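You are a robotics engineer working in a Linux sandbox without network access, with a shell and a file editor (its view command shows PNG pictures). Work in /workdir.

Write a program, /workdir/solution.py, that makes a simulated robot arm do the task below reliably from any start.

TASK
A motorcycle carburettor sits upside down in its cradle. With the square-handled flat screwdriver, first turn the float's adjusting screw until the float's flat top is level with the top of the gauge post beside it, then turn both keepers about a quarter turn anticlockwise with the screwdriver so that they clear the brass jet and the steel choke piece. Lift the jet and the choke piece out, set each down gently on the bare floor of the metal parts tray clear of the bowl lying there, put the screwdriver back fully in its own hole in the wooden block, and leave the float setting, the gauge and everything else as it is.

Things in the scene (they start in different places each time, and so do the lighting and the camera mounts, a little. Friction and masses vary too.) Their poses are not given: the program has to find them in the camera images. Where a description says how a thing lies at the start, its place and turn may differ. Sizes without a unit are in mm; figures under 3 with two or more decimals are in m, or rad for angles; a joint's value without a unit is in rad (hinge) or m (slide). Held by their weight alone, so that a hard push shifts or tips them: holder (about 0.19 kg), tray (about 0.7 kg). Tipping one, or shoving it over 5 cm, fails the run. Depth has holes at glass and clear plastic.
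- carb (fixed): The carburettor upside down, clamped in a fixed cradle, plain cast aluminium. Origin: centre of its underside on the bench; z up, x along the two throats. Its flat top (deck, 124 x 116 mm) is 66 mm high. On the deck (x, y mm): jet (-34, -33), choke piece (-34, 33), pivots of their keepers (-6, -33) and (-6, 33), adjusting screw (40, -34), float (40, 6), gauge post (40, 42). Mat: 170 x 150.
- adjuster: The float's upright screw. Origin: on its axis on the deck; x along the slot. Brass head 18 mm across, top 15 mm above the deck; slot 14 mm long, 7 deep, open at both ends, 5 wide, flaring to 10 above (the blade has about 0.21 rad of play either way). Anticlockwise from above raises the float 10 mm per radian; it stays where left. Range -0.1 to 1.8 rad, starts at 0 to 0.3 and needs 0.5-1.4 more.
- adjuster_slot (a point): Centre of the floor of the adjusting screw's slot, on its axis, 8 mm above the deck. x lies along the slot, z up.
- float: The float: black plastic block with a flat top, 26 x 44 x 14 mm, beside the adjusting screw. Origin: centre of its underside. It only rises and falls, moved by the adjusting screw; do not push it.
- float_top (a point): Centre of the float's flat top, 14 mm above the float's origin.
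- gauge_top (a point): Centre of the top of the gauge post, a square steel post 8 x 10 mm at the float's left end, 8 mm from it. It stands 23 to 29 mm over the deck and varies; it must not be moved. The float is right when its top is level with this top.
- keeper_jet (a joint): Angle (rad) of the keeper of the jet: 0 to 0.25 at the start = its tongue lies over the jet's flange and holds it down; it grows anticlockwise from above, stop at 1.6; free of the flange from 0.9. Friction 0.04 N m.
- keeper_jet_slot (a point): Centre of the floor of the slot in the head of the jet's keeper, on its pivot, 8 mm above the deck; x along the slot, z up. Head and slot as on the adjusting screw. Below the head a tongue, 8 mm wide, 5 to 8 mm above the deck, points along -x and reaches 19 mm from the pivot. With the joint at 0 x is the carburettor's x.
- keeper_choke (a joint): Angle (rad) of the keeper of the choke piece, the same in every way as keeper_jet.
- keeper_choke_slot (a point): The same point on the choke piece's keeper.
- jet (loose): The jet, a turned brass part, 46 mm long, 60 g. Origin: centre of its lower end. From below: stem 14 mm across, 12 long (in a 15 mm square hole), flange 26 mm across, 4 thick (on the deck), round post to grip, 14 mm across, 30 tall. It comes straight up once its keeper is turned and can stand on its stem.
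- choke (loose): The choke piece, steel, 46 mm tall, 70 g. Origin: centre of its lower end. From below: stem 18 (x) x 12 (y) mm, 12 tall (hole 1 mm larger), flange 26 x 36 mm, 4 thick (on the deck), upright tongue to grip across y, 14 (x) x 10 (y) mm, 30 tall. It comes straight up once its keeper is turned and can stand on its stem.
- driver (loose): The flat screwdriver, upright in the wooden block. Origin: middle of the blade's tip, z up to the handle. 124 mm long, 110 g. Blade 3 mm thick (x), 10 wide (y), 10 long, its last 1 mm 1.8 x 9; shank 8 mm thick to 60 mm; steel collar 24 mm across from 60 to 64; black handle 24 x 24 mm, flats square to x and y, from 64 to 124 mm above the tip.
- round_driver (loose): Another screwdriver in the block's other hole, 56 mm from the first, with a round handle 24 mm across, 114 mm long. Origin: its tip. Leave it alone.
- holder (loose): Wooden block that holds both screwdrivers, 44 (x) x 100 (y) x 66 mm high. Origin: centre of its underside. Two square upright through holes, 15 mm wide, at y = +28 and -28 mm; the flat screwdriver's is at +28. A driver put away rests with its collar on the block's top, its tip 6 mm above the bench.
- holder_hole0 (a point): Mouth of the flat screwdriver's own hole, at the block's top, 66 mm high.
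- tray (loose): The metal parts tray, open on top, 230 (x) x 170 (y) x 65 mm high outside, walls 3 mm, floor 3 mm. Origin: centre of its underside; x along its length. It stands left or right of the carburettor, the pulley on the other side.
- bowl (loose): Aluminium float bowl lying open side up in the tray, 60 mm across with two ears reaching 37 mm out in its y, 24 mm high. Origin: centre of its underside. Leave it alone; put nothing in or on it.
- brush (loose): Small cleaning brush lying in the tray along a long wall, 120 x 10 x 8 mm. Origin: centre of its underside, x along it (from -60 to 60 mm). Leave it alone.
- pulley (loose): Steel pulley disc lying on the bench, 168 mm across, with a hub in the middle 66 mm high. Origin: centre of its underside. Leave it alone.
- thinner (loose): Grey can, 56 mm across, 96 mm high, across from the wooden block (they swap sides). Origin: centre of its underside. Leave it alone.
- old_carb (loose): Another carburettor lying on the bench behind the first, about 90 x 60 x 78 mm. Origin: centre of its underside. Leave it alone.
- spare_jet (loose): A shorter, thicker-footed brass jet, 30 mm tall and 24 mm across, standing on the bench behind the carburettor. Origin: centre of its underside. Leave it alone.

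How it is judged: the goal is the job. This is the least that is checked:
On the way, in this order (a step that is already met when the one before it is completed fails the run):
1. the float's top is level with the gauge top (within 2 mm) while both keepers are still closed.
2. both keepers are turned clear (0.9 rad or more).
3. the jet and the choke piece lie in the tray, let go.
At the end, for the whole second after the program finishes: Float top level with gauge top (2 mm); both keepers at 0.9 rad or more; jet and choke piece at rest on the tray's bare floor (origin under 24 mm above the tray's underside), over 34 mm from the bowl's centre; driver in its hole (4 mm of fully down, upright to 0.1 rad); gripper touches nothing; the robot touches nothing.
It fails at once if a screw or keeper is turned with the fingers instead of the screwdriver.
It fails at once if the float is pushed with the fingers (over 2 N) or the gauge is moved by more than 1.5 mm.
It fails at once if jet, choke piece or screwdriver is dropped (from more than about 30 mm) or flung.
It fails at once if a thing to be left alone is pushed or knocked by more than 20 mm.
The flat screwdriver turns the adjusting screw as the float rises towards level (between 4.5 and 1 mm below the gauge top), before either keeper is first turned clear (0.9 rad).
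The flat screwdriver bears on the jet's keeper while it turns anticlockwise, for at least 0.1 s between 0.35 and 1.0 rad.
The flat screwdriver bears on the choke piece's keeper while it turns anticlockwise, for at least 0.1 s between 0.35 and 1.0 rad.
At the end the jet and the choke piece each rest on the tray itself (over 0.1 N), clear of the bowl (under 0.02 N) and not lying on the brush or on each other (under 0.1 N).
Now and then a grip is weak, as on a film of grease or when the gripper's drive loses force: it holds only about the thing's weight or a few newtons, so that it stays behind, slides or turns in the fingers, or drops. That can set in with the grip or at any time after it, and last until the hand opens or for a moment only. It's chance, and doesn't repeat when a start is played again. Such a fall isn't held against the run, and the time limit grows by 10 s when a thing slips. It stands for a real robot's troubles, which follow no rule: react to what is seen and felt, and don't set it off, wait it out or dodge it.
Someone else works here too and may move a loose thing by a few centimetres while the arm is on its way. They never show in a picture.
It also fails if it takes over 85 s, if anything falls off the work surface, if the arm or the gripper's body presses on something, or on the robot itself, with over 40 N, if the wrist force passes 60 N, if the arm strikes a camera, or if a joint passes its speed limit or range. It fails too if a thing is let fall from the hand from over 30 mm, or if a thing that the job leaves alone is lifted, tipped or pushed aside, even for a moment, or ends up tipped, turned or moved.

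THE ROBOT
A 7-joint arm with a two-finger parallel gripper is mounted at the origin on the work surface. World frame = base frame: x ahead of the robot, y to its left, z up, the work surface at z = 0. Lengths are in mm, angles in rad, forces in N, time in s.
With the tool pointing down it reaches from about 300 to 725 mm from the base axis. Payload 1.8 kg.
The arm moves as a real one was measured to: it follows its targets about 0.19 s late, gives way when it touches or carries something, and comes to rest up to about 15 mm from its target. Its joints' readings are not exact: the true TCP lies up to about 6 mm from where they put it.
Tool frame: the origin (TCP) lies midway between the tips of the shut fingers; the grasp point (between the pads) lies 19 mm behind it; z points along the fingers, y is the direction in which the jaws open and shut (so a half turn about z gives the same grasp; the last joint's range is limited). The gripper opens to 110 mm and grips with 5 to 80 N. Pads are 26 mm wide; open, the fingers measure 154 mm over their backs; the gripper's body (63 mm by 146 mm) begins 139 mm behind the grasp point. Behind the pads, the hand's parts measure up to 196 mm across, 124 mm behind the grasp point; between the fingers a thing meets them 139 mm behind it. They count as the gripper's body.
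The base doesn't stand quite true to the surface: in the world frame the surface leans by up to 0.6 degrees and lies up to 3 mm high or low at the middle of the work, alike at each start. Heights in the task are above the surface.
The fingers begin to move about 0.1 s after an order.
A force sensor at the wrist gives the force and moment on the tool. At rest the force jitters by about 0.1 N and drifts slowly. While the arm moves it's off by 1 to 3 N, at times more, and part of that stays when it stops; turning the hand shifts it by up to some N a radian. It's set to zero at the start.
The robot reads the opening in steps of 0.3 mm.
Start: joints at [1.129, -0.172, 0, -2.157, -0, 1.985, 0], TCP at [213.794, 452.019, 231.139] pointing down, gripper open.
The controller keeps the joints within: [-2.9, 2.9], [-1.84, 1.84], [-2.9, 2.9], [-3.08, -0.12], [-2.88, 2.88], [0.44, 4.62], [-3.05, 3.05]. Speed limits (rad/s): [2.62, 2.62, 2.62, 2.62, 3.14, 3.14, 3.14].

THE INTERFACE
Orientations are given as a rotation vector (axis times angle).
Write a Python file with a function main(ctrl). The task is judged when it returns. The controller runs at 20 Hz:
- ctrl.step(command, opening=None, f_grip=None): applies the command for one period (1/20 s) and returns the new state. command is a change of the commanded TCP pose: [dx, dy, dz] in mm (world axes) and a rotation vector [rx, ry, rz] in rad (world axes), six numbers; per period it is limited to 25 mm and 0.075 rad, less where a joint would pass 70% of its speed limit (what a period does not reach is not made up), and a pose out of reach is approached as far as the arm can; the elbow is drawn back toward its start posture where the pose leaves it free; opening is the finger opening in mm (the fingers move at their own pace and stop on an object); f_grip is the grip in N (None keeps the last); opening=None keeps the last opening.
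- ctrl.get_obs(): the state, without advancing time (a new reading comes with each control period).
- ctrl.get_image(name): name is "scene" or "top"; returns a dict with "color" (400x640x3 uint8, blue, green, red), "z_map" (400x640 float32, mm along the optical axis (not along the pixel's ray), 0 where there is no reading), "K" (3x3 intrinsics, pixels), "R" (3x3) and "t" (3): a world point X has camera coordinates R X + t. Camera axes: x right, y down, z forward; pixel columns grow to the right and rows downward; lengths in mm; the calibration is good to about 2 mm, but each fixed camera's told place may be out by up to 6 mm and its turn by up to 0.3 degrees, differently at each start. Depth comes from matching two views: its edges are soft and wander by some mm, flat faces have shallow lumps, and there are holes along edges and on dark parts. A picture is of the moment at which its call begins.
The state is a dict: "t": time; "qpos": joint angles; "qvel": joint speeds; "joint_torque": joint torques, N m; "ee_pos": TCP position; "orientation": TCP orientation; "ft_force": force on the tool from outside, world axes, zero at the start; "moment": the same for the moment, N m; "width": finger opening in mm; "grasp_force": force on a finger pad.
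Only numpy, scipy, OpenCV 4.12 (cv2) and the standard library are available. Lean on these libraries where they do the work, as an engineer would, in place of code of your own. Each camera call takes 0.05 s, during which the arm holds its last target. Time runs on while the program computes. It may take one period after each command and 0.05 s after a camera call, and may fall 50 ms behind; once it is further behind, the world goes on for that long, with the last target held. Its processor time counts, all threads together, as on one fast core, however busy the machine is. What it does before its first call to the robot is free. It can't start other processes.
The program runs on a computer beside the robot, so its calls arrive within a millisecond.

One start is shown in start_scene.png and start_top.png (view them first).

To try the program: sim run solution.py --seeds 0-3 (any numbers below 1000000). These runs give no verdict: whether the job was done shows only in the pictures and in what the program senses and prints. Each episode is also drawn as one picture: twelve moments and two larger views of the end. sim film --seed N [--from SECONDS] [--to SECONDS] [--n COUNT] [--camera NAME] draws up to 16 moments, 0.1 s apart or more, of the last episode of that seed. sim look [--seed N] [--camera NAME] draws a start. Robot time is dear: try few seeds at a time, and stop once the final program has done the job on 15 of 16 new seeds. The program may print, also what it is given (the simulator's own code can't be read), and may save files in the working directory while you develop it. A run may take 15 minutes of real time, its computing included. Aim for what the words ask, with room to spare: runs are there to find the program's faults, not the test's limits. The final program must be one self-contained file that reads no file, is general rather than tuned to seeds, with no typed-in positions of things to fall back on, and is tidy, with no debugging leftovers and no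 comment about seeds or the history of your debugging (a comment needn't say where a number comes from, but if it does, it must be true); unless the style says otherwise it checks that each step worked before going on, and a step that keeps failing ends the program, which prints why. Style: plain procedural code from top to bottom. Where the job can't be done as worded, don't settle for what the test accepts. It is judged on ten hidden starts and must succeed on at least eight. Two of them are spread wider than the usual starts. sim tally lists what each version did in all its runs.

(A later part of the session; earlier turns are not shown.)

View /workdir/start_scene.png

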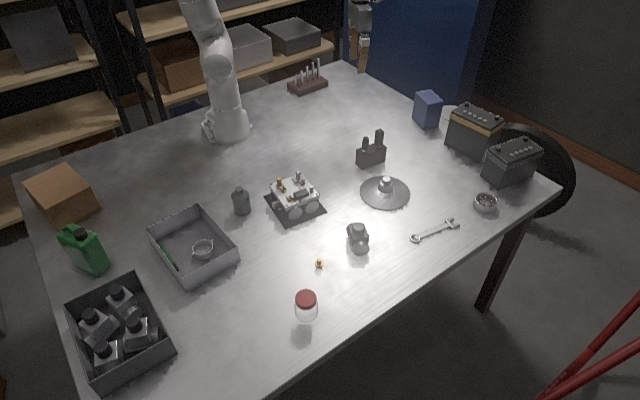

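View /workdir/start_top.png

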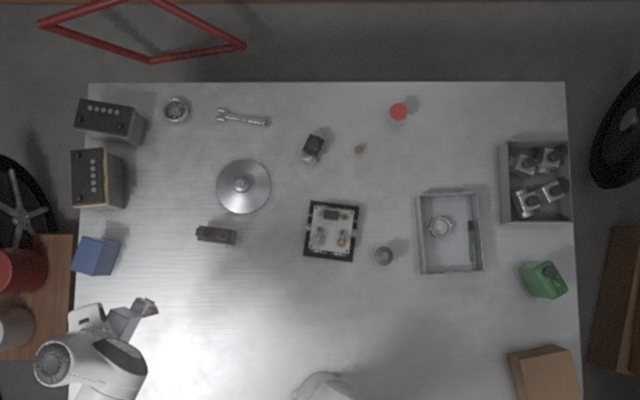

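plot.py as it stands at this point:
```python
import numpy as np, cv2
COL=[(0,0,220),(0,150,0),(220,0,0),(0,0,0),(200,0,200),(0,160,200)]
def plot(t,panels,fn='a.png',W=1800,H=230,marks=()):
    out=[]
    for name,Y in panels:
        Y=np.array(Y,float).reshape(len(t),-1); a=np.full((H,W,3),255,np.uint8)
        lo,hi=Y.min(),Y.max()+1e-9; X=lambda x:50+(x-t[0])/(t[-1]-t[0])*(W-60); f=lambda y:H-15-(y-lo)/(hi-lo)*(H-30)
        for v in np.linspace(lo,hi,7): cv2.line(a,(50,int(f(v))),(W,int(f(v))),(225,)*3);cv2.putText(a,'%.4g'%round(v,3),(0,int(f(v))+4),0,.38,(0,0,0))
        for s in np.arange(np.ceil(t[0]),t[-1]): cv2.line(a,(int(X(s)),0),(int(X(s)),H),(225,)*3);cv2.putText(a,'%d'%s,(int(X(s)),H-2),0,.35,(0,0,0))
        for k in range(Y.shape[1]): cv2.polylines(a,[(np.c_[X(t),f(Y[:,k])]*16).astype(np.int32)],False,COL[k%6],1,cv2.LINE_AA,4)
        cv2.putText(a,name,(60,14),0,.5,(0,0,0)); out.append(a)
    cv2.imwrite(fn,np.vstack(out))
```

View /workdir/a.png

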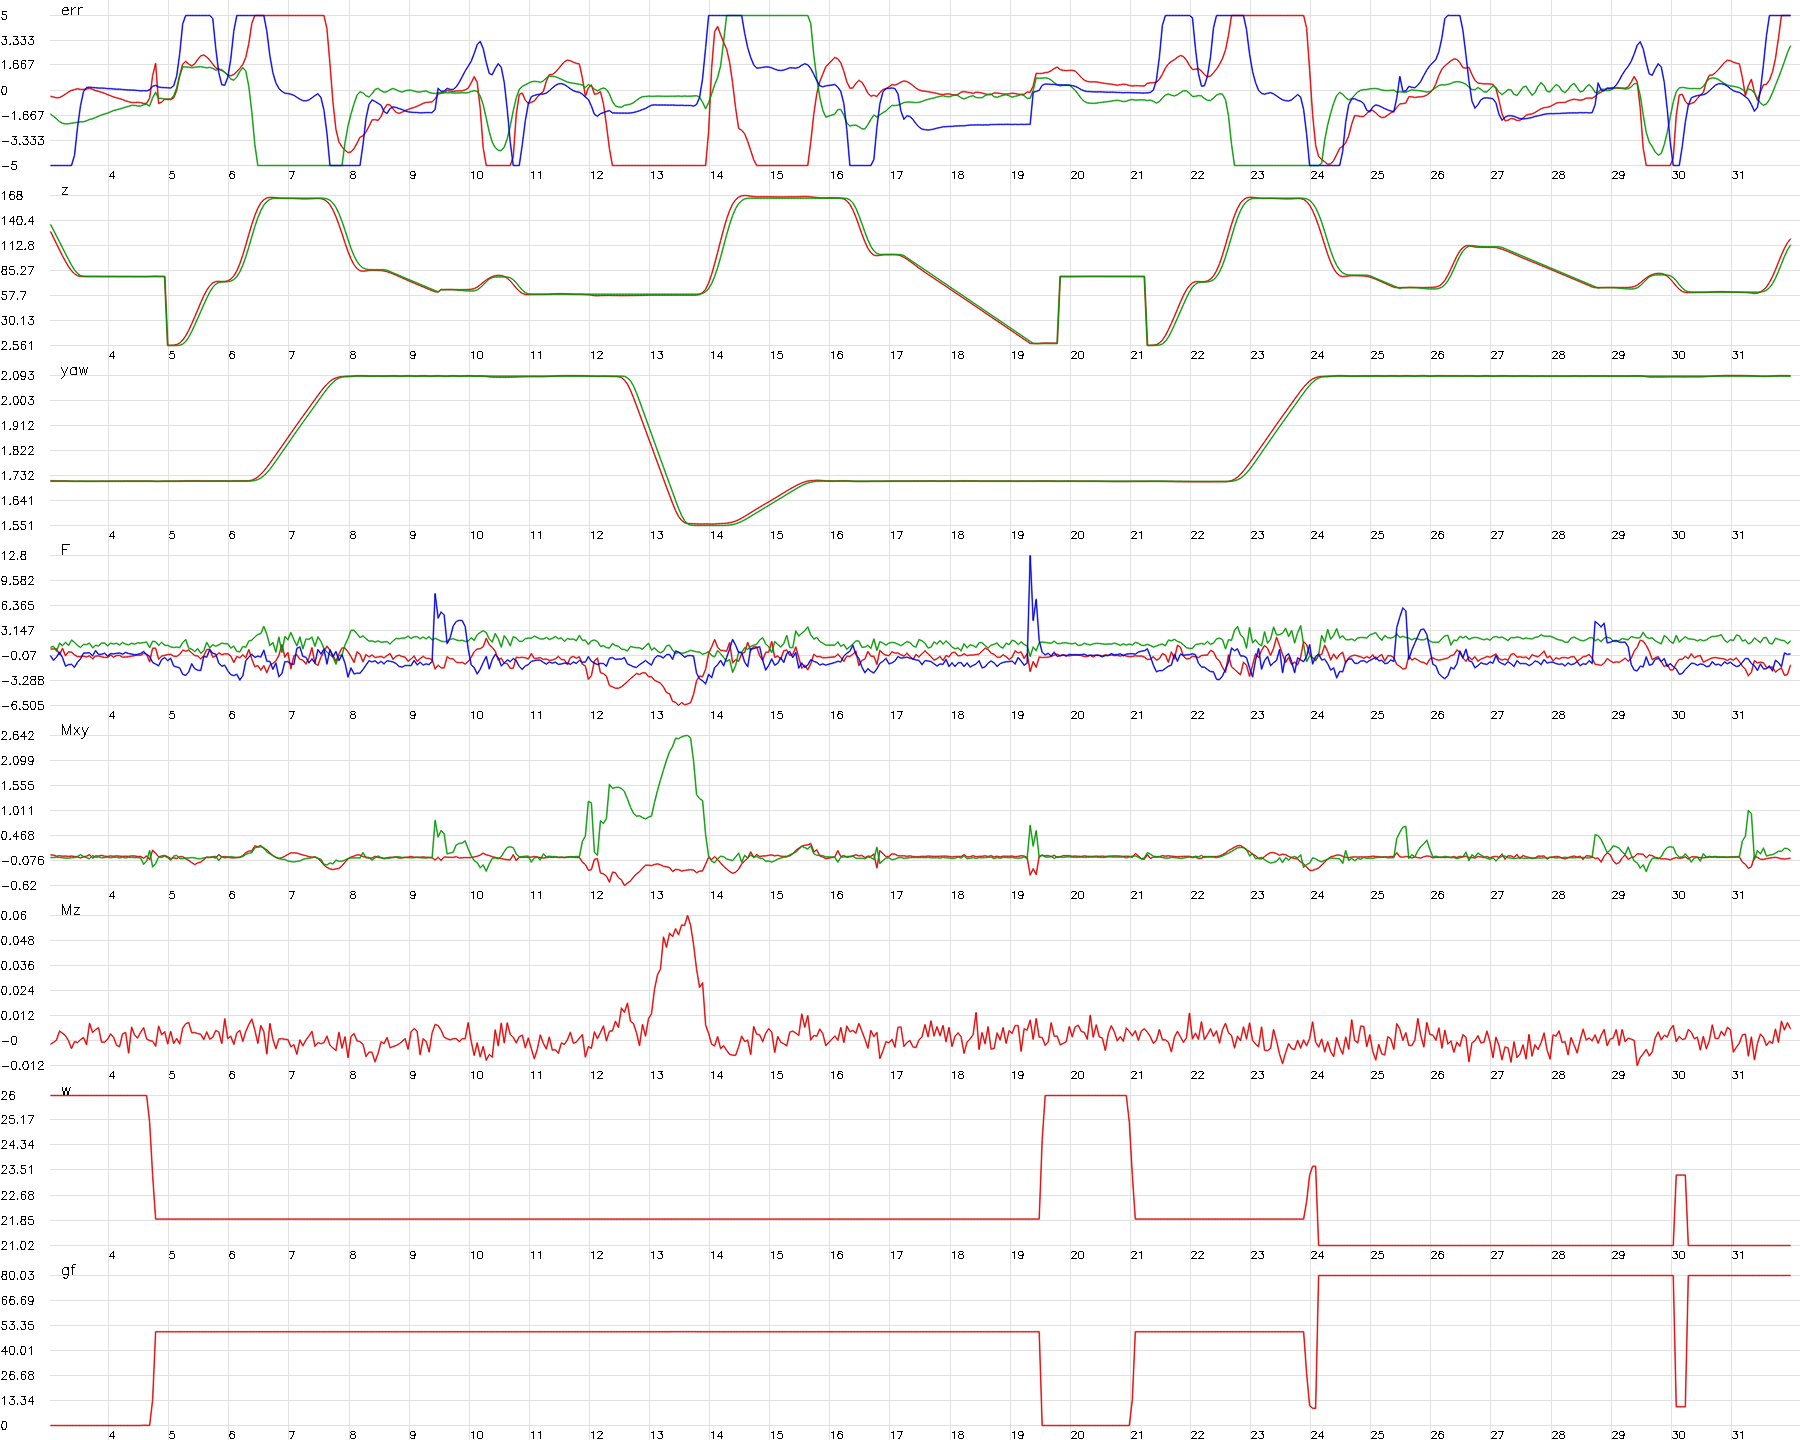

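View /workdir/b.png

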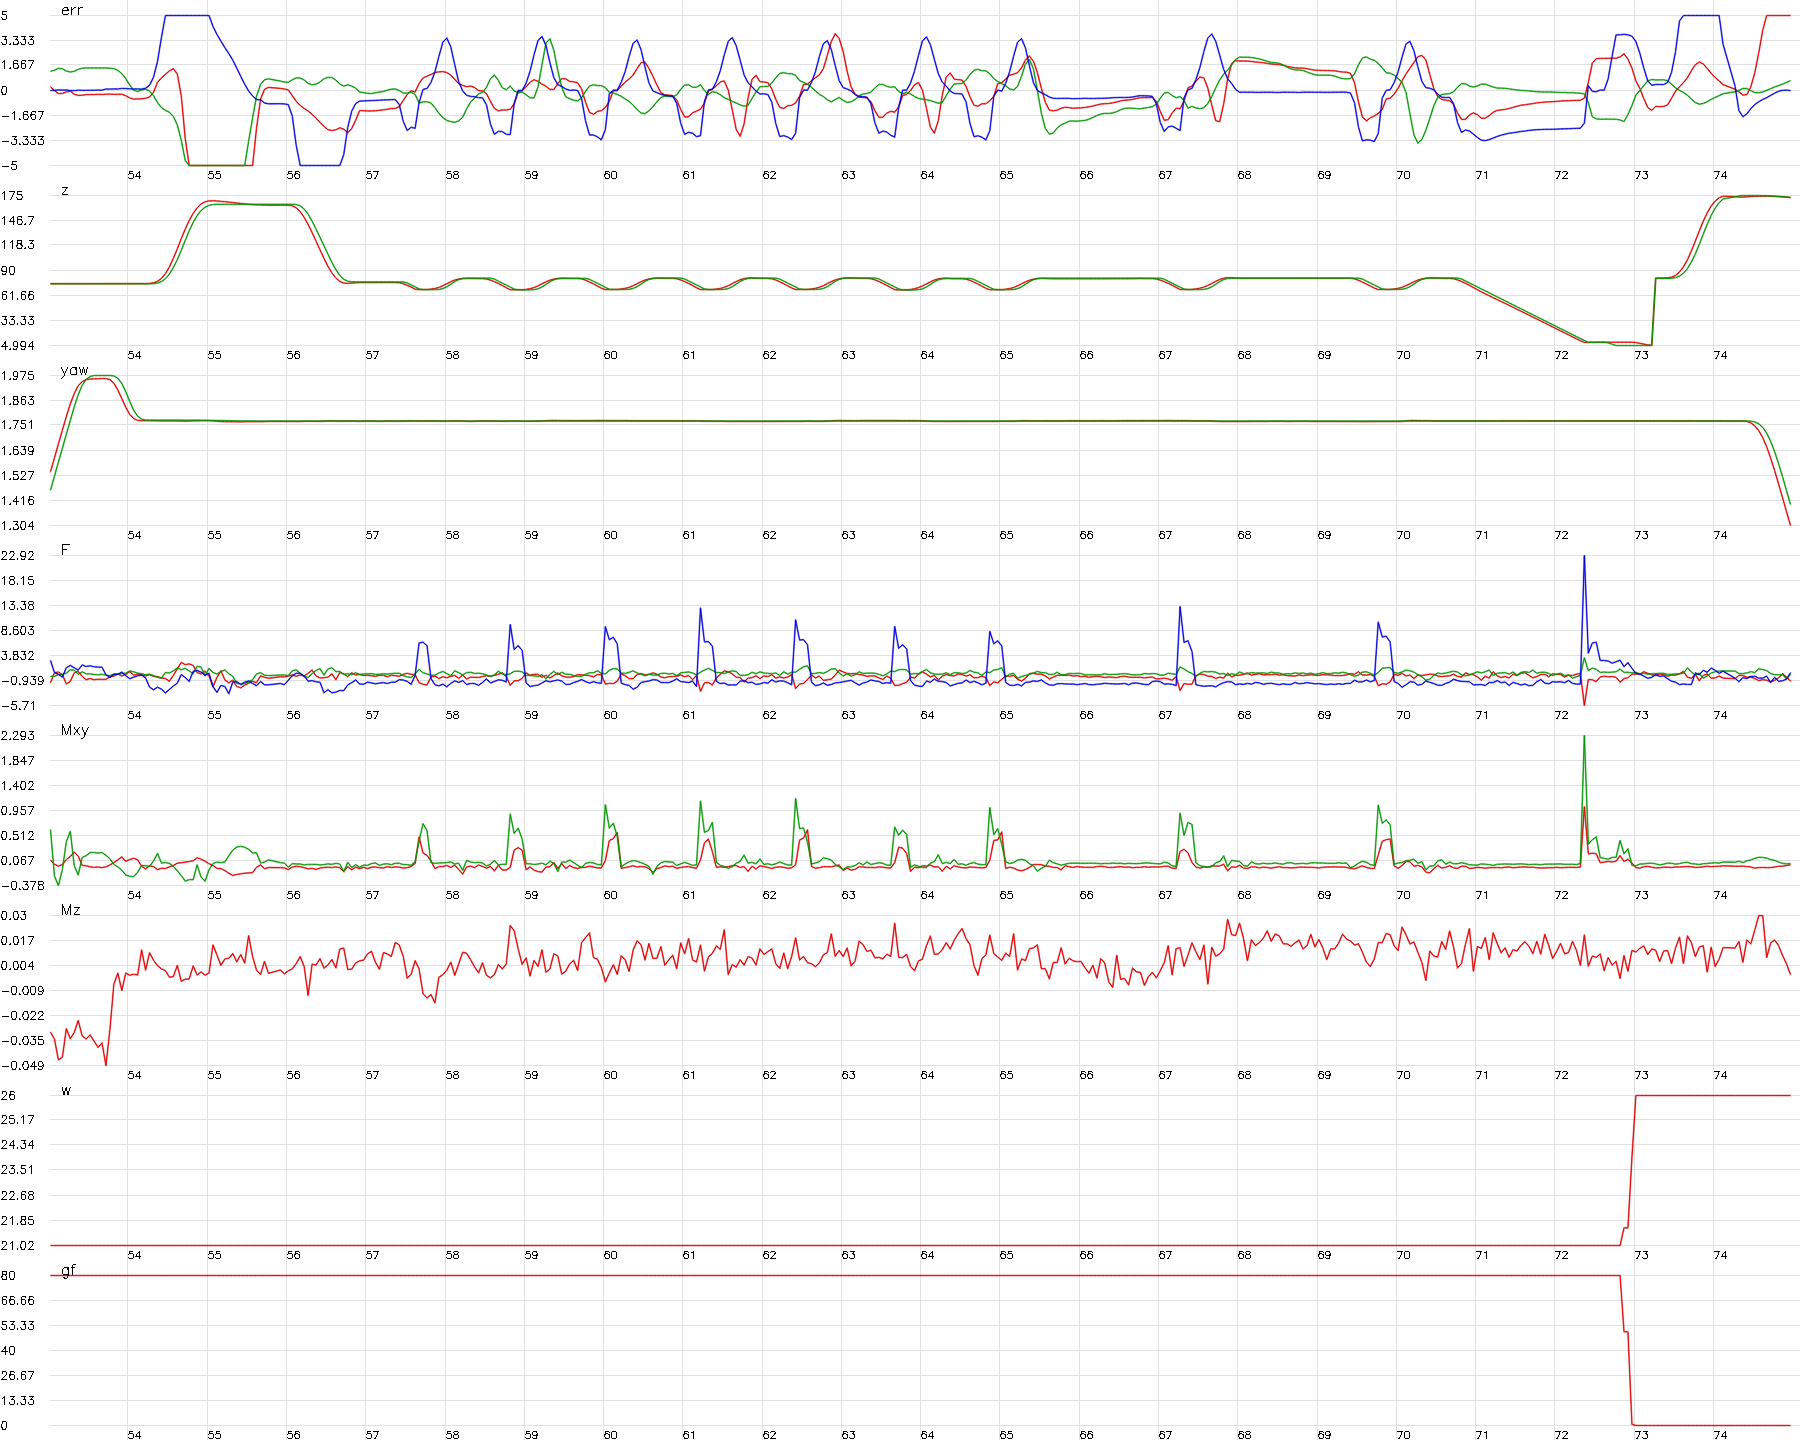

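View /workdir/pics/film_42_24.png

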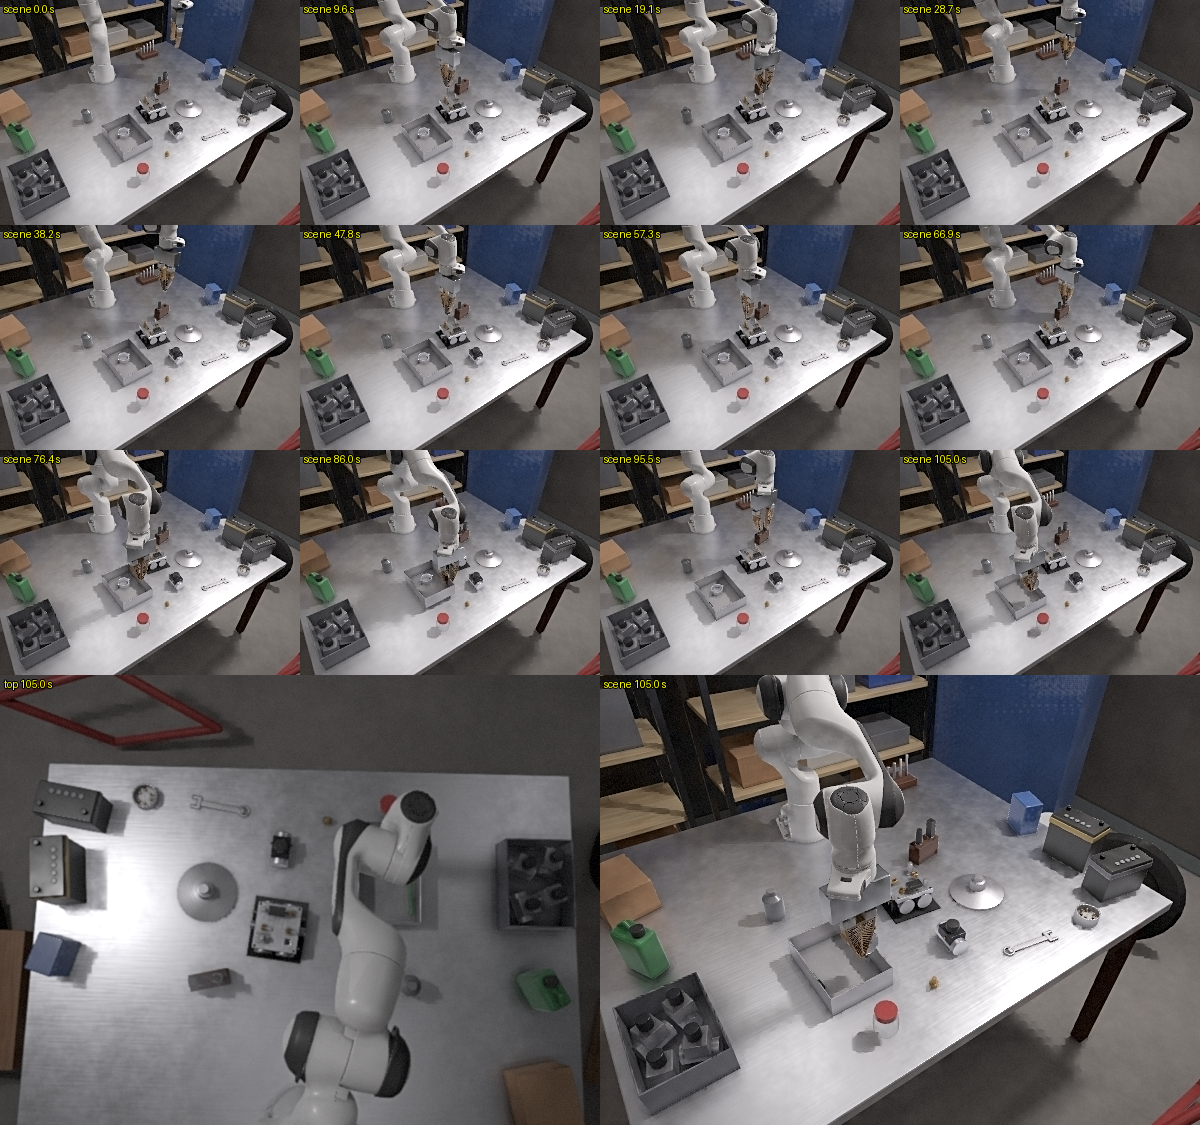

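```bash
cd /workdir; cat > v14.py <<'E'
import pickle;from plot import *;from scipy.spatial.transform import Rotation as Ro
np.set_printoptions(precision=3,suppress=True,linewidth=170)
im=np.full((700,2000,3),255,np.uint8)
ks=np.linspace(-.17,.17,69)
def fit(a,x):
    F=[np.linalg.lstsq(np.c_[a*0+1,a-k,abs(a-k)],x,rcond=None) for k in ks];b=np.argmin([f[1][0] for f in F]);return '%.3f %.1f|'%(ks[b],F[b][0][2])
for k,(n,tr) in enumerate(zip('4888 6447 5592 2781 1545 6217 3574 5580 6046 5255'.split(),(-.103,-.08,-.003,.017,-.016,-.016,9,9,9,9))):
    L,I=pickle.load(open('d/log_%s.pkl'%n,'rb'));A=[]
    for o,c,tip,_ in L:
        R=Ro.from_rotvec(o['orientation']);X=R.apply([1,0,0]);A.append([o['t'],np.arctan2(X[1],X[0]),*(o['ee_pos']+R.apply(tip)),c[3],*o['moment'],R.inv().apply(o['moment'])[2]])
    A=np.array(A);d=np.diff(A[:,1]);i=np.where((d<-.025)&(d>-.035)&(np.roll(d,-6)<-.025)&(np.roll(d,-6)>-.035)&(A[1:,4]<75)&(A[1:,0]>8))[0][0]
    B=A[i-5:i+19];y0=A[i-8,5]-.27;u=np.array([np.cos(y0-1.5708),np.sin(y0-1.5708)]);x=B[:,2:4]@u;a=B[:,1]-y0
    Z=A[i-28:i-23].mean(0);M=B[:,6:8]-Z[6:8];F=(M[:,1]*u[0]-M[:,0]*u[1])/.391;m=abs(a)<.245;lev=(B[:,9]-Z[9])/F*1000
    s=np.cumsum(lev[m]-lev[m].mean());j=s.argmax()
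    print(n,tr,*[fit(a[m],(x-c*F)[m]) for c in (0,.1,.2,.3,.4)],'torque %.3f'%a[m][j:j+2].mean(),F[[0,8,-1]])
    for c,col in((0,0),(.2,1)):
        y=x-c*F;y-=np.polyval(np.polyfit(a,y,1),a)
        for p in zip(a*330+100+200*k,350-y*300): cv2.circle(im,tuple(np.int32(p)),3,COL[col],-1)
    cv2.line(im,(100+200*k,0),(100+200*k,700),(200,)*3)
cv2.imwrite('a.png',im)
E
python3 v14.py
```

View /workdir/a.png

```text
4888 -0.103 -0.085 -3.7| -0.080 -3.8| -0.075 -3.9| -0.070 -4.0| -0.070 -4.2| torque -0.085 [3.615 1.691 1.41 ]
6447 -0.08 -0.080 -3.4| -0.075 -3.7| -0.065 -4.0| -0.065 -4.3| -0.060 -4.7| torque -0.055 [3.455 2.049 2.584]
5592 -0.003 -0.045 -2.6| 0.005 -3.1| 0.040 -4.1| 0.055 -5.3| 0.065 -6.5| torque 0.034 [5.685 4.137 8.147]
2781 0.017 -0.055 -2.3| 0.010 -3.1| 0.030 -4.3| 0.035 -5.5| 0.040 -6.7| torque 0.063 [6.113 3.187 7.687]
1545 -0.016 -0.030 -3.2| -0.025 -3.6| -0.015 -3.9| -0.010 -4.3| -0.010 -4.8| torque -0.029 [3.576 2.182 3.583]
6217 -0.016 -0.005 -3.0| 0.000 -3.5| 0.005 -4.1| 0.010 -4.6| 0.010 -5.2| torque 0.034 [3.502 2.267 4.565]
3574 9 -0.035 -2.3| 0.030 -2.9| 0.065 -4.0| 0.080 -5.2| 0.090 -6.6| torque 0.063 [5.436 3.56  8.207]
5580 9 0.015 -3.4| 0.015 -3.5| 0.015 -3.5| 0.015 -3.6| 0.015 -3.6| torque 0.005 [5.534 6.592 9.005]
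6046 9 0.010 -3.1| 0.020 -3.5| 0.030 -4.1| 0.030 -4.5| 0.035 -5.0| torque 0.032 [3.357 1.828 4.023]
5255 9 0.000 -2.0| 0.020 -3.1| 0.025 -4.2| 0.030 -5.3| 0.035 -6.5| torque 0.031 [3.939 2.397 6.694]
```

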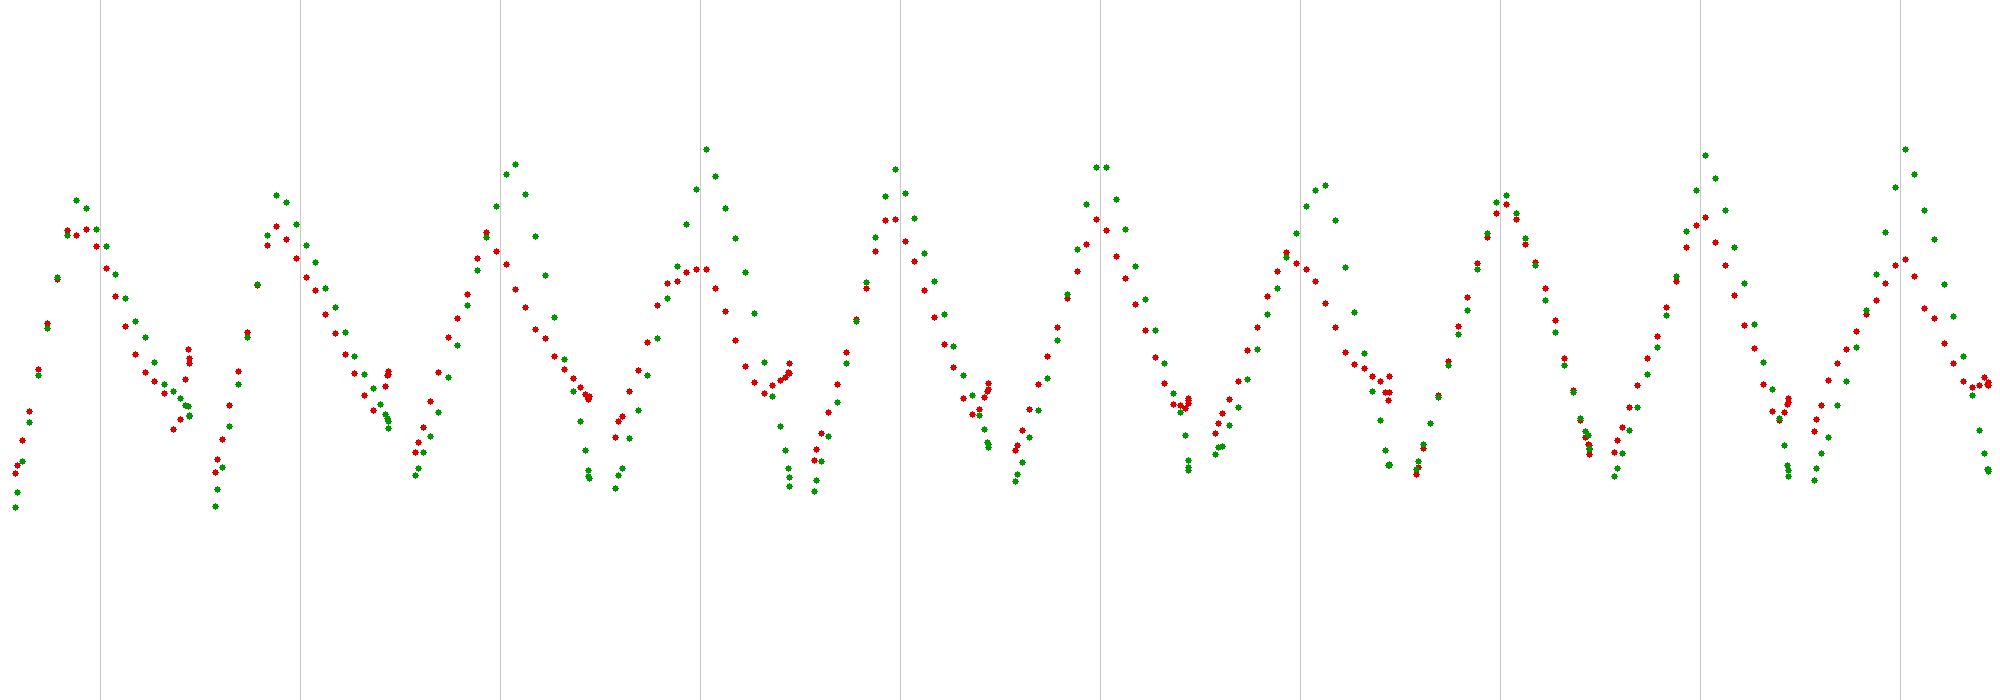

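```bash
cd /workdir && cat -n solution.py | sed -n 1,460p
```

```bash
cd /workdir && cat -n solution.py | sed -n 460,1000p
```

```bash
cd /workdir && ls; cat hook.py wrap.py inj.py hook2.py; sim tally | tail -40
```

```text
     1	"""Set a carburettor's float, open its two keepers and move the jet and choke piece to the tray.
     2	
     3	The cameras find everything to about a centimetre. The screwdriver's tip then feels the deck,
     4	two of its edges and the gauge post, which gives the slots and the float setting to under a
     5	millimetre. Units: mm, rad, N, s. A pose is (x, y, z, yaw).
     6	"""
     7	from types import SimpleNamespace
     8	
     9	import cv2
    10	import numpy as np
    11	from scipy import ndimage
    12	from scipy.spatial.transform import Rotation
    13	
    14	UP = np.array([0, 0, 1.0])
    15	QUARTER = np.pi / 2
    16	
    17	# The carburettor, in its own frame; heights other than DECK are above the deck.
    18	DECK = 66.0
    19	DECK_HALF_X, DECK_HALF_Y = 62.0, 58.0
    20	BARE_DECK = (3, 0)
    21	GAUGE = (40, 42)
    22	FLOAT = (40, 6)
    23	ADJUSTER = "adjusting screw"
    24	SCREWS = {ADJUSTER: (40, -34), "jet's keeper": (-6, -33), "choke piece's keeper": (-6, 33)}
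    25	PARTS = {"jet": ((-34, -33), 14), "choke piece": ((-34, 33), 10)}  # seat, thickness to grip
    26	SLOT_FLOOR = 8.0
    27	FLOAT_AT_ZERO, FLOAT_PER_RAD = 15.0, 10.0
    28	KEEPER_OPEN = 1.48
    29	BLADE_LEAD = 0.36  # how far the hand runs ahead of the slot it turns
    30	
    31	# The screwdriver and the parts in the hand
    32	HOLE_Y, TIP_IN_HOLE = 28.0, 6.0
    33	BLADE_HALF_THICK, BLADE_HALF_WIDE = 1.5, 5.0
    34	ROCK = 0.27  # half the swing when the blade is rocked on an edge
    35	DRIVER_REACH = 76.0  # tip below the TCP
    36	PART_REACH = 24.0  # lower end below the TCP
    37	DRIVER_GRIP, PART_GRIP = 50.0, 30.0
    38	HARDER = 1.6  # by how much a grip that slackens is tightened
    39	CLEAR = 165.0  # height at which things are carried
    40	
    41	# The arm behaves as springs and dampers, at the joints and at the flange, with joint friction.
    42	DT = 0.05
    43	LINKS = [(0, 333, 0), (0, 0, -1), (0, 316, 1), (82.5, 0, 1), (-82.5, 384, -1), (0, 0, 1), (88, 0, 1)]
    44	JOINT_STIFFNESS = np.diag([40, 30, 50, 25, 35, 25, 10.0])
    45	FLANGE_STIFFNESS = np.diag([400e-6] * 3 + [15] * 3)
    46	JOINT_DAMPING = np.diag([4, 7, 5, 5, 3, 1.3, 1.2])
    47	FLANGE_DAMPING = np.diag([37e-6] * 3 + [2] * 3)
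    48	JOINT_INERTIA = np.diag([0.1, 0.1, 0.1, 0.15, 0.05, 0.05, 0.02])
    49	JOINT_FRICTION = np.array([0.48, 0.9, 0.3, 0.78, 0.75, 0.68, 0.31])
    50	JOINT_BIAS = np.array([0, -0.12, 0, -0.26, -0.05, -0.27, 0.06])
    51	JOINT_STEP = np.array([0.085] * 4 + [0.102] * 3)
    52	SENSOR_TO_TCP = 315.0
    53	
    54	# Height map of the bench within the arm's reach
    55	CELL = 5.0
    56	MAP_X, MAP_Y = np.arange(180, 860, CELL), np.arange(-580, 580, CELL)
    57	MAP_XY = np.stack(np.meshgrid(MAP_X, MAP_Y, indexing="ij"), -1)
    58	
    59	arm = SimpleNamespace()
    60	world = SimpleNamespace()
    61	
    62	
    63	class Setback(Exception):
    64	    """A step did not work."""
    65	
    66	
    67	def require(condition, reason):
    68	    if not condition:
    69	        raise Setback(reason)
    70	
    71	
    72	def say(text):
    73	    print(f"{arm.obs['t']:5.1f} s  {text}")
    74	
    75	
    76	# ------------------------------------------------------------------ geometry
    77	
    78	def turn(yaw):
    79	    c, s = np.cos(yaw), np.sin(yaw)
    80	    return np.array([[c, -s, 0], [s, c, 0], [0, 0, 1]])
    81	
    82	
    83	def place(pose, points):
    84	    """World positions of points given in a pose's frame."""
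    85	    return pose[:3] + np.asarray(points, float) @ turn(pose[3]).T
    86	
    87	
    88	def local(pose, points):
    89	    """The inverse of place."""
    90	    return (points[..., :3] - pose[:3]) @ turn(pose[3])
    91	
    92	
    93	def at(pose, x, y, z, yaw=0.0):
    94	    """Hand pose in a thing's frame; half a turn round if the last joint would run out of range."""
    95	    half_turns = np.ceil((pose[3] - np.arctan2(pose[1], pose[0]) - 1.05) / np.pi)
    96	    return np.r_[place(pose, [x, y, z]), pose[3] - half_turns * np.pi + yaw]
    97	
    98	
    99	def raised(pose, height):
   100	    return np.r_[pose[:2], height, pose[3]]
   101	
   102	
   103	def apart(a, b):
   104	    return np.linalg.norm(a[..., :2] - b[..., :2], axis=-1)
   105	
   106	
   107	def inside(x, y, size_x, size_y):
   108	    return (np.abs(x) <= size_x / 2) & (np.abs(y) <= size_y / 2)
   109	
   110	
   111	def box(size_x, size_y, bottom, top, x=0.0, y=0.0):
   112	    """Lower and upper corner of an upright box."""
   113	    return np.array([[x - size_x / 2, y - size_y / 2, bottom], [x + size_x / 2, y + size_y / 2, top]])
   114	
   115	
   116	CARB_SHAPE = [box(170, 150, 0, 2), box(124, 116, DECK - 8, DECK)]
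   117	BLOCK_SHAPE = [box(44, 100, 0, 66), box(19, 19, 70, 118, y=-HOLE_Y)]
   118	HANDLE_SHAPE = [box(24, 24, 70, 130, y=HOLE_Y)]
   119	TRAY_SHAPE = [box(230, 3, 0, 65, y=83.5), box(230, 3, 0, 65, y=-83.5),
   120	              box(3, 170, 0, 65, x=113.5), box(3, 170, 0, 65, x=-113.5)]
   121	HAND_SHAPE = [box(50, 146, -36, 36)]
   122	HAND_TO_TCP = 194.0
   123	
   124	
   125	# A relief gives the heights expected round a thing's origin, and where they count.
   126	
   127	def carb_relief(x, y):
   128	    return 68 * inside(x, y, 138, 118), inside(x, y, 180, 160)
   129	
   130	
   131	def holder_relief(x, y):
   132	    return 66 * inside(x, y, 44, 100) + 52 * inside(x, np.abs(y) - HOLE_Y, 22, 22), inside(x, y, 76, 132)
   133	
   134	
   135	def tray_relief(x, y):
   136	    rim = inside(x, y, 235, 175) & ~inside(x, y, 219, 159)
   137	    return 60 * rim + 3, inside(x, y, 254, 194) & ~inside(x, y, 190, 130)
   138	
   139	
   140	# ------------------------------------------------------------------ cameras
   141	
   142	def look(camera, frames=2):
   143	    """The mean of a few pictures."""
   144	    shots = [arm.ctrl.get_image(camera) for _ in range(frames)]
   145	    arm.obs = arm.ctrl.get_obs()
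   146	    depths = np.array([shot["z_map"] for shot in shots])
   147	    view = dict(shots[0])
   148	    view["z_map"] = depths.sum(0) / np.maximum((depths > 0).sum(0), 1).astype(np.float32)
   149	    view["color"] = np.mean([shot["color"] for shot in shots], 0, dtype=np.float32)
   150	    view["eye"] = -view["R"].T @ view["t"]
   151	    return view
   152	
   153	
   154	def project(view, points):
   155	    """Pixels and depths of world points."""
   156	    cam = (points @ view["R"].T + view["t"]) @ view["K"].T
   157	    return cam[..., :2] / cam[..., 2:], cam[..., 2]
   158	
   159	
   160	def depth_gap(view, points):
   161	    """How far behind each point the camera sees a surface; NaN without a reading."""
   162	    pixel, depth = project(view, points)
   163	    u, v = np.moveaxis(np.rint(pixel).astype(int), -1, 0)
   164	    rows, cols = view["z_map"].shape
   165	    seen = view["z_map"][v.clip(0, rows - 1), u.clip(0, cols - 1)]
   166	    return np.where((seen > 0) & (u >= 0) & (u < cols) & (v >= 0) & (v < rows), seen - depth, np.nan)
   167	
   168	
   169	def height_map(view):
   170	    """Heights above the bench (NaN where unseen or under the arm) and the bench's plane."""
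   171	    v, u = np.nonzero(view["z_map"])
   172	    rays = np.c_[u, v, np.ones(len(u))] @ np.linalg.inv(view["K"]).T
   173	    points = (rays * view["z_map"][v, u, None] - view["t"]) @ view["R"]
   174	    i, j = np.rint((points[:, :2] - MAP_XY[0, 0]) / CELL).astype(int).T
   175	    keep = (i >= 0) & (i < len(MAP_X)) & (j >= 0) & (j < len(MAP_Y)) & (np.abs(points[:, 2] - 60) < 90)
   176	    points, cells = points[keep], (i * len(MAP_Y) + j)[keep]
   177	    terms = np.c_[points[:, :2], np.ones(len(points))]
   178	    plane = np.array([0, 0, np.median(points[:, 2])])
   179	    for band in (12, 6, 4):
   180	        near = np.abs(points[::7, 2] - terms[::7] @ plane) < band
   181	        plane = np.linalg.lstsq(terms[::7][near], points[::7][near, 2], rcond=None)[0]
   182	    count = np.bincount(cells, minlength=MAP_XY.size // 2)
   183	    total = np.bincount(cells, points[:, 2] - terms @ plane, len(count))
   184	    heights = np.where(count > 0, total / np.maximum(count, 1), np.nan)
   185	    return heights.reshape(MAP_XY.shape[:2]).astype(np.float32), plane
   186	
   187	
   188	def correlate(image, kernel):
   189	    return cv2.filter2D(image.astype(np.float32), -1, kernel.astype(np.float32), borderType=cv2.BORDER_CONSTANT)
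   190	
   191	
   192	def match_relief(heights, plane, relief, radius):
   193	    """The pose, up to a half turn, at which a relief fits the height map best, and its rms misfit."""
   194	    unseen_cost = 22.0 ** 2
   195	    seen, known = np.isfinite(heights), np.nan_to_num(heights)
   196	    steps = np.arange(-(radius // CELL), radius // CELL + 1) * CELL
   197	    gx, gy = np.meshgrid(steps, steps, indexing="ij")
   198	    best = (np.inf, None)
   199	    for yaw in np.arange(-1.4, 1.7, 0.2):
   200	        model, weight = relief(np.cos(yaw) * gx + np.sin(yaw) * gy, np.cos(yaw) * gy - np.sin(yaw) * gx)
   201	        model, weight = cv2.GaussianBlur(model.astype(np.float32), (0, 0), 1.0), weight / weight.sum()
   202	        cost = (correlate(known ** 2 - seen * unseen_cost, weight) - 2 * correlate(known, weight * model)
   203	                + correlate(seen, weight * model ** 2) + unseen_cost)
   204	        if cost.min() < best[0]:
   205	            x, y = MAP_XY.reshape(-1, 2)[cost.argmin()]
   206	            best = (cost.min(), np.array([x, y, plane @ [x, y, 1], yaw]))
   207	    return best[1], np.sqrt(best[0])
   208	
   209	
   210	def in_sight(shape, points, eye):
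   211	    """Which points no box of the shape hides from the eye."""
   212	    free = np.ones(len(points), bool)
   213	    for corners in shape:
   214	        hits = (corners[:, None] + [[[0.2]], [[-0.2]]] - points) / (eye - points + 1e-9)
   215	        free &= np.maximum(hits.min(0).max(1), 0) > hits.max(0).min(1)
   216	    return free
   217	
   218	
   219	def outline(view, shape, pose):
   220	    """Points on the faces, and points and directions of the edges, that the camera can see."""
   221	    eye = local(pose, view["eye"])
   222	    faces, edges, directions = [], [], []
   223	    for corners in shape:
   224	        size = corners[1] - corners[0]
   225	        front = np.array([eye < corners[0], eye > corners[1]])
   226	        for axis in range(3):
   227	            a, b = (axis + 1) % 3, (axis + 2) % 3
   228	            for side in np.flatnonzero(front[:, axis]):
   229	                if min(size[a], size[b]) > 15:
   230	                    ticks = [np.linspace(lo + 7, hi - 7, int((hi - lo) // 9)) for lo, hi in corners.T[[a, b]]]
   231	                    grid = np.full((len(ticks[0]) * len(ticks[1]), 3), corners[side, axis])
   232	                    grid[:, a], grid[:, b] = (t.ravel() for t in np.meshgrid(*ticks))
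   233	                    faces.append(grid)
   234	            for i, j in np.ndindex(2, 2):
   235	                if size[axis] > 15 and (front[i, a] or front[j, b]):
   236	                    line = np.empty((int(size[axis] // 4), 3))
   237	                    line[:, axis] = np.linspace(corners[0, axis] + 3, corners[1, axis] - 3, len(line))
   238	                    line[:, a], line[:, b] = corners[i, a], corners[j, b]
   239	                    edges.append(line)
   240	                    directions.append(np.tile(np.eye(3)[axis], (len(line), 1)))
   241	    faces, edges, directions = np.vstack(faces), np.vstack(edges), np.vstack(directions)
   242	    shown = in_sight(shape, edges, eye)
   243	    return faces[in_sight(shape, faces, eye)], edges[shown], directions[shown]
   244	
   245	
   246	def depth_support(view, shape, pose):
   247	    """The share of a shape's faces that the depth picture confirms."""
   248	    return np.mean(np.abs(depth_gap(view, place(pose, outline(view, shape, pose)[0]))) < 20)
   249	
   250	
   251	def fit_depth(view, shape, pose, reach, yaws):
   252	    """Slide and turn a shape on the bench to where the depth picture shows it."""
   253	    faces = outline(view, shape, pose)[0]
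   254	    faces = faces[::max(1, len(faces) // 90)]
   255	    steps = np.arange(-reach, reach + 1, 4.0)
   256	    shifts = np.stack(np.meshgrid(steps, steps, [0]), -1).reshape(-1, 3)
   257	    best = (np.inf, None)
   258	    for yaw in yaws:
   259	        gap = depth_gap(view, place(pose + [0, 0, 0, yaw], faces) + shifts[:, None])
   260	        cost = np.nan_to_num(np.abs(gap.clip(-12, 30)), nan=12).mean(1)
   261	        if cost.min() < best[0]:
   262	            best = (cost.min(), pose + [*shifts[cost.argmin()], yaw])
   263	    return best[1]
   264	
   265	
   266	def fit_edges(view, shape, pose, reach, yaws):
   267	    """Refine a pose: across the line of sight (`reach` pixels) by colour edges, along it by depth."""
   268	    zoom = 4
   269	    faces, edges, directions = outline(view, shape, pose)
   270	    pixel, depth = project(view, place(pose, edges))
   271	    shown = ~(depth_gap(view, place(pose, edges)) < -45)
   272	    require(shown.any(), "a thing is hidden from the camera")
   273	    edges, directions = edges[shown], directions[shown]
   274	    origin = np.floor(pixel.min(0) - reach) - 8
   275	    size = (np.ptp(pixel, axis=0) + 2 * reach + 18).astype(int)
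   276	    patch = cv2.getRectSubPix(view["color"], size, origin + (size - 1) / 2)
   277	    patch = cv2.resize(np.log(patch + 12), None, fx=zoom, fy=zoom, interpolation=cv2.INTER_CUBIC)
   278	    grad_u, grad_v = (cv2.Sobel(patch, -1, *order, ksize=5).reshape(-1, 3) for order in ((1, 0), (0, 1)))
   279	    steps = np.arange(-int(reach * zoom), int(reach * zoom) + 1)
   280	    shifts = np.stack(np.meshgrid(steps, steps), -1).reshape(-1, 2)
   281	    best = (-np.inf, None, None)
   282	    for yaw in yaws:
   283	        trial = pose + [0, 0, 0, yaw]
   284	        pixel = project(view, place(trial, edges))[0]
   285	        along = project(view, place(trial, edges + directions))[0] - pixel
   286	        along = (along / np.linalg.norm(along, axis=1, keepdims=True)).astype(np.float32)
   287	        index = (np.rint((pixel - origin + 0.5) * zoom - 0.5).astype(int) + shifts[:, None]) @ [1, patch.shape[1]]
   288	        across = grad_u.take(index, 0, mode="clip") * along[:, 1:] - grad_v.take(index, 0, mode="clip") * along[:, :1]
   289	        score = (np.einsum("ijk,ijk->ij", across, across) ** 0.35).mean(1)
   290	        if score.max() > best[0]:
   291	            best = (score.max(), shifts[score.argmax()] / zoom, trial)
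   292	    _, shift, pose = best
   293	    pose[:3] += np.r_[shift * depth.mean() / view["K"][0, 0], 0] @ view["R"]
   294	    gap = depth_gap(view, place(pose, faces))
   295	    near = np.abs(gap) < 20
   296	    require(near.any(), "the depth picture does not show a thing where its edges are")
   297	    pose[:3] += (place(pose, faces).mean(0) - view["eye"]) * np.median(gap[near]) / depth.mean()
   298	    return pose
   299	
   300	
   301	def refine(view, shape, pose, turning):
   302	    pose = fit_edges(view, shape, pose, 2.5, np.linspace(-0.16, 0.16, 9) if turning else [0])
   303	    return fit_edges(view, shape, pose, 0.75, np.linspace(-0.02, 0.02, 9) if turning else [0])
   304	
   305	
   306	def find(view, name, relief, radius, shape, is_flipped=None):
   307	    """Search the whole bench for a thing."""
   308	    pose, misfit = match_relief(world.heights, world.plane, relief, radius)
   309	    require(misfit < 21, f"cannot find the {name}")
   310	    if is_flipped and is_flipped(view, pose):
   311	        pose[3] += np.pi
   312	    return refine(view, shape, pose, True)
   313	
   314	
   315	def carb_is_flipped(view, pose):
   316	    """The black float tells the carburettor's two ends apart."""
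   317	    pixels = project(view, place(pose, [[side * FLOAT[0], side * FLOAT[1], DECK + 16] for side in (1, -1)]))[0]
   318	    here, opposite = (cv2.getRectSubPix(view["color"], (5, 5), pixel).mean() for pixel in pixels)
   319	    return here > opposite
   320	
   321	
   322	def holder_is_flipped(view, pose):
   323	    """The square handle is the taller and bulkier of the two."""
   324	    here, opposite = (np.sort(np.nan_to_num(world.heights[apart(MAP_XY, place(pose, [0, y, 0])) < 22]))[-10:].mean()
   325	                      for y in (HOLE_Y, -HOLE_Y))
   326	    return here < opposite
   327	
   328	
   329	def find_near(view, shape, pose):
   330	    """Fit a shape whose pose is known but for the calibration."""
   331	    return refine(view, shape, fit_depth(view, shape, pose, 16, [0]), False)
   332	
   333	
   334	def follow(view, name, shape, pose):
   335	    """Find a loose thing again, which someone may have moved."""
   336	    rough = fit_depth(view, shape, pose, 72, [0])
   337	    if apart(rough, pose) < 10:
   338	        found = refine(view, shape, pose, False)
   339	    else:
   340	        found = refine(view, shape, fit_depth(view, shape, rough, 16, np.linspace(-0.4, 0.4, 9)), True)
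   341	        say(f"the {name} has moved by {apart(found, pose):.0f} mm")
   342	    require(depth_support(view, shape, found) > 0.35, f"cannot see the {name}")
   343	    return found
   344	
   345	
   346	def find_bowl(heights, tray):
   347	    """The bowl's centre in the tray's frame, or None if too little of its rim shows."""
   348	    x, y, _ = np.moveaxis(local(tray, np.dstack([MAP_XY, np.zeros_like(heights)])), -1, 0)
   349	    floor = inside(x, y, 208, 148) & np.isfinite(heights)
   350	    if not floor.any():
   351	        return None
   352	    rise = np.where(floor, (heights - np.median(heights[floor])).clip(0, 12), 0)
   353	    steps = np.arange(-9, 10) * CELL
   354	    radius = np.hypot(*np.meshgrid(steps, steps))
   355	    rim, beside = np.abs(radius - 29) < 4, (radius < 18) | (np.abs(radius - 42) < 3)
   356	    score = (correlate(rise, rim) / np.maximum(correlate(floor, rim), 0.7 * rim.sum())
   357	             - correlate(rise, beside) / np.maximum(correlate(floor, beside), 1)) * inside(x, y, 170, 110)
   358	    return np.array([x.flat[score.argmax()], y.flat[score.argmax()]]) if score.max() > 4.5 else None
   359	
   360	
   361	def find_brush(view, tray):
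   362	    """Points along the brush in the tray's frame: it lies along the wall where the floor is greenest."""
   363	    x, y = np.meshgrid(np.arange(-100, 101, 4.0), np.r_[-78:-39:2, 40:79:2])
   364	    pixels = project(view, place(tray, np.dstack([x, y, np.full_like(x, 10)])))[0].astype(np.float32)
   365	    blue, green, red = np.moveaxis(cv2.remap(view["color"], pixels, None, cv2.INTER_LINEAR), -1, 0)
   366	    row = ((green - np.maximum(blue, red)) / (green + 10)).mean(1).argmax()
   367	    return np.c_[x[row], y[row]]
   368	
   369	
   370	def new_things(heights, least, most):
   371	    """Lumps of `least` to `most` mm2 that were not there at the start, in the top camera's frame."""
   372	    rise = np.nan_to_num(heights - ndimage.maximum_filter(np.nan_to_num(world.heights), 3))
   373	    by_arm = ndimage.binary_dilation(ndimage.binary_opening(np.isnan(heights), iterations=2), iterations=4)
   374	    labels, count = ndimage.label(rise > 4)
   375	    things = []
   376	    for label in range(1, count + 1):
   377	        cells = labels == label
   378	        if least <= cells.sum() * CELL ** 2 <= most and 8 < rise[cells].max() < 52 and not by_arm[cells].any():
   379	            centre = np.average(MAP_XY[cells], 0, rise[cells])
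   380	            axis = np.linalg.eigh(np.cov(MAP_XY[cells].T, aweights=rise[cells]))[1][:, 1]
   381	            base = np.nanmedian(world.heights[cells])
   382	            things.append(SimpleNamespace(pose=np.r_[centre, base, np.arctan2(axis[1], axis[0])],
   383	                                          top=heights[cells].max() - base, points=MAP_XY[cells]))
   384	    return things
   385	
   386	
   387	# ------------------------------------------------------------------ arm
   388	
   389	def pointing_down(yaw):
   390	    return Rotation.from_euler("xz", [np.pi, yaw])
   391	
   392	
   393	def start_arm(ctrl):
   394	    arm.ctrl = ctrl
   395	    arm.obs = ctrl.get_obs()
   396	    arm.sent = (arm.obs["ee_pos"].copy(), Rotation.from_rotvec(arm.obs["orientation"]))
   397	    arm.targets = [np.r_[arm.obs["ee_pos"], arm.sent[1].as_euler("xyz")[2]]] * 5
   398	    arm.tip, arm.trim = np.zeros(3), np.zeros(6)
   399	    arm.opening, arm.grip = arm.obs["width"], DRIVER_GRIP
   400	    arm.weight, arm.slackened, arm.tightened = 0.0, False, False
   401	    arm.wrenches = [np.zeros(6)]
   402	
   403	
   404	def where():
   405	    """Measured pose of the working point: the TCP or the tip of the held thing."""
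   406	    rotation = Rotation.from_rotvec(arm.obs["orientation"])
   407	    yaw = arm.targets[-1][3]
   408	    yaw += (rotation * pointing_down(yaw).inv()).as_rotvec()[2]
   409	    return np.r_[arm.obs["ee_pos"] + rotation.apply(arm.tip), yaw]
   410	
   411	
   412	def set_tip(tip):
   413	    """Choose the working point, in the tool frame, without moving the hand."""
   414	    arm.targets = [t + np.r_[pointing_down(t[3]).apply(tip - arm.tip), 0] for t in arm.targets]
   415	    arm.tip = np.array(tip, float)
   416	
   417	
   418	def jacobians(point):
   419	    """Jacobians of a point on the tool, of the flange and of the elbow."""
   420	    frame, axes, origins = np.eye(4), [], []
   421	    for (a, d, sa), angle in zip(LINKS, arm.obs["qpos"]):
   422	        ca, c, s = 1 - abs(sa), np.cos(angle), np.sin(angle)
   423	        frame = frame @ [[c, -s, 0, a], [s * ca, c * ca, -sa, -d * sa], [s * sa, c * sa, ca, d * ca], [0, 0, 0, 1]]
   424	        axes.append(frame[:3, 2])
   425	        origins.append(frame[:3, 3])
   426	    return [np.vstack([np.cross(axes, p - np.array(origins)).T, np.transpose(axes)])
   427	            for p in (point, origins[6] + 107 * axes[6], origins[3])]
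   428	
   429	
   430	def twist(change):
   431	    return np.r_[change[:3], 0, 0, change[3]]
   432	
   433	
   434	def servo(target, press=0.0):
   435	    """One period towards a pose of the working point, pressing down with `press` N.
   436	
   437	    The commanded pose leads the target by what the arm's springs need to overcome friction,
   438	    damping, inertia and load, plus feedback on the measured pose.
   439	    """
   440	    past = arm.targets = arm.targets[-4:] + [np.array(target, float)]
   441	    rotation = Rotation.from_rotvec(arm.obs["orientation"])
   442	    point = arm.obs["ee_pos"] + rotation.apply(arm.tip)
   443	    jac, flange, elbow = jacobians(point)
   444	    inverse, actual = np.linalg.pinv(jac), jac @ arm.obs["qvel"]
   445	    error = np.r_[past[0][:3] - point, (pointing_down(past[0][3]) * rotation.inv()).as_rotvec()]
   446	    foreseen = error + 0.2 * (twist(past[1] - past[0]) / DT - actual)
   447	    speed = twist(past[4] - past[2]) / (2 * DT)
   448	    acceleration = twist(past[4] - 2 * past[3] + past[2]) / DT ** 2
   449	    inertia = JOINT_INERTIA + 3.5e-6 * flange[:3].T @ flange[:3]
   450	    inertia[:3, :3] += 6e-6 * elbow[:3, :3].T @ elbow[:3, :3]
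   451	    joint_speeds = arm.obs["qvel"] + inverse @ (speed + 3 * foreseen - actual)
   452	    torque = (JOINT_BIAS + JOINT_FRICTION * np.clip(joint_speeds / 0.012, -1, 1)
   453	              + (JOINT_DAMPING + flange.T @ FLANGE_DAMPING @ flange) @ inverse @ speed
   454	              + inertia @ inverse @ acceleration + jac[2] * (arm.weight - press) / 1000)
   455	    cap = np.array([1.5] * 3 + [0.005] * 3)
   456	    arm.trim = 0.98 * arm.trim + 0.1 * error.clip(-cap, cap) * (np.linalg.norm(speed[:3]) < 60)
   457	    lead = (jac @ np.linalg.solve(JOINT_STIFFNESS + flange.T @ FLANGE_STIFFNESS @ flange, torque)
   458	            + 0.27 * foreseen + arm.trim)
   459	
   460	    goal = Rotation.from_rotvec(lead[3:]) * pointing_down(past[3][3])
```

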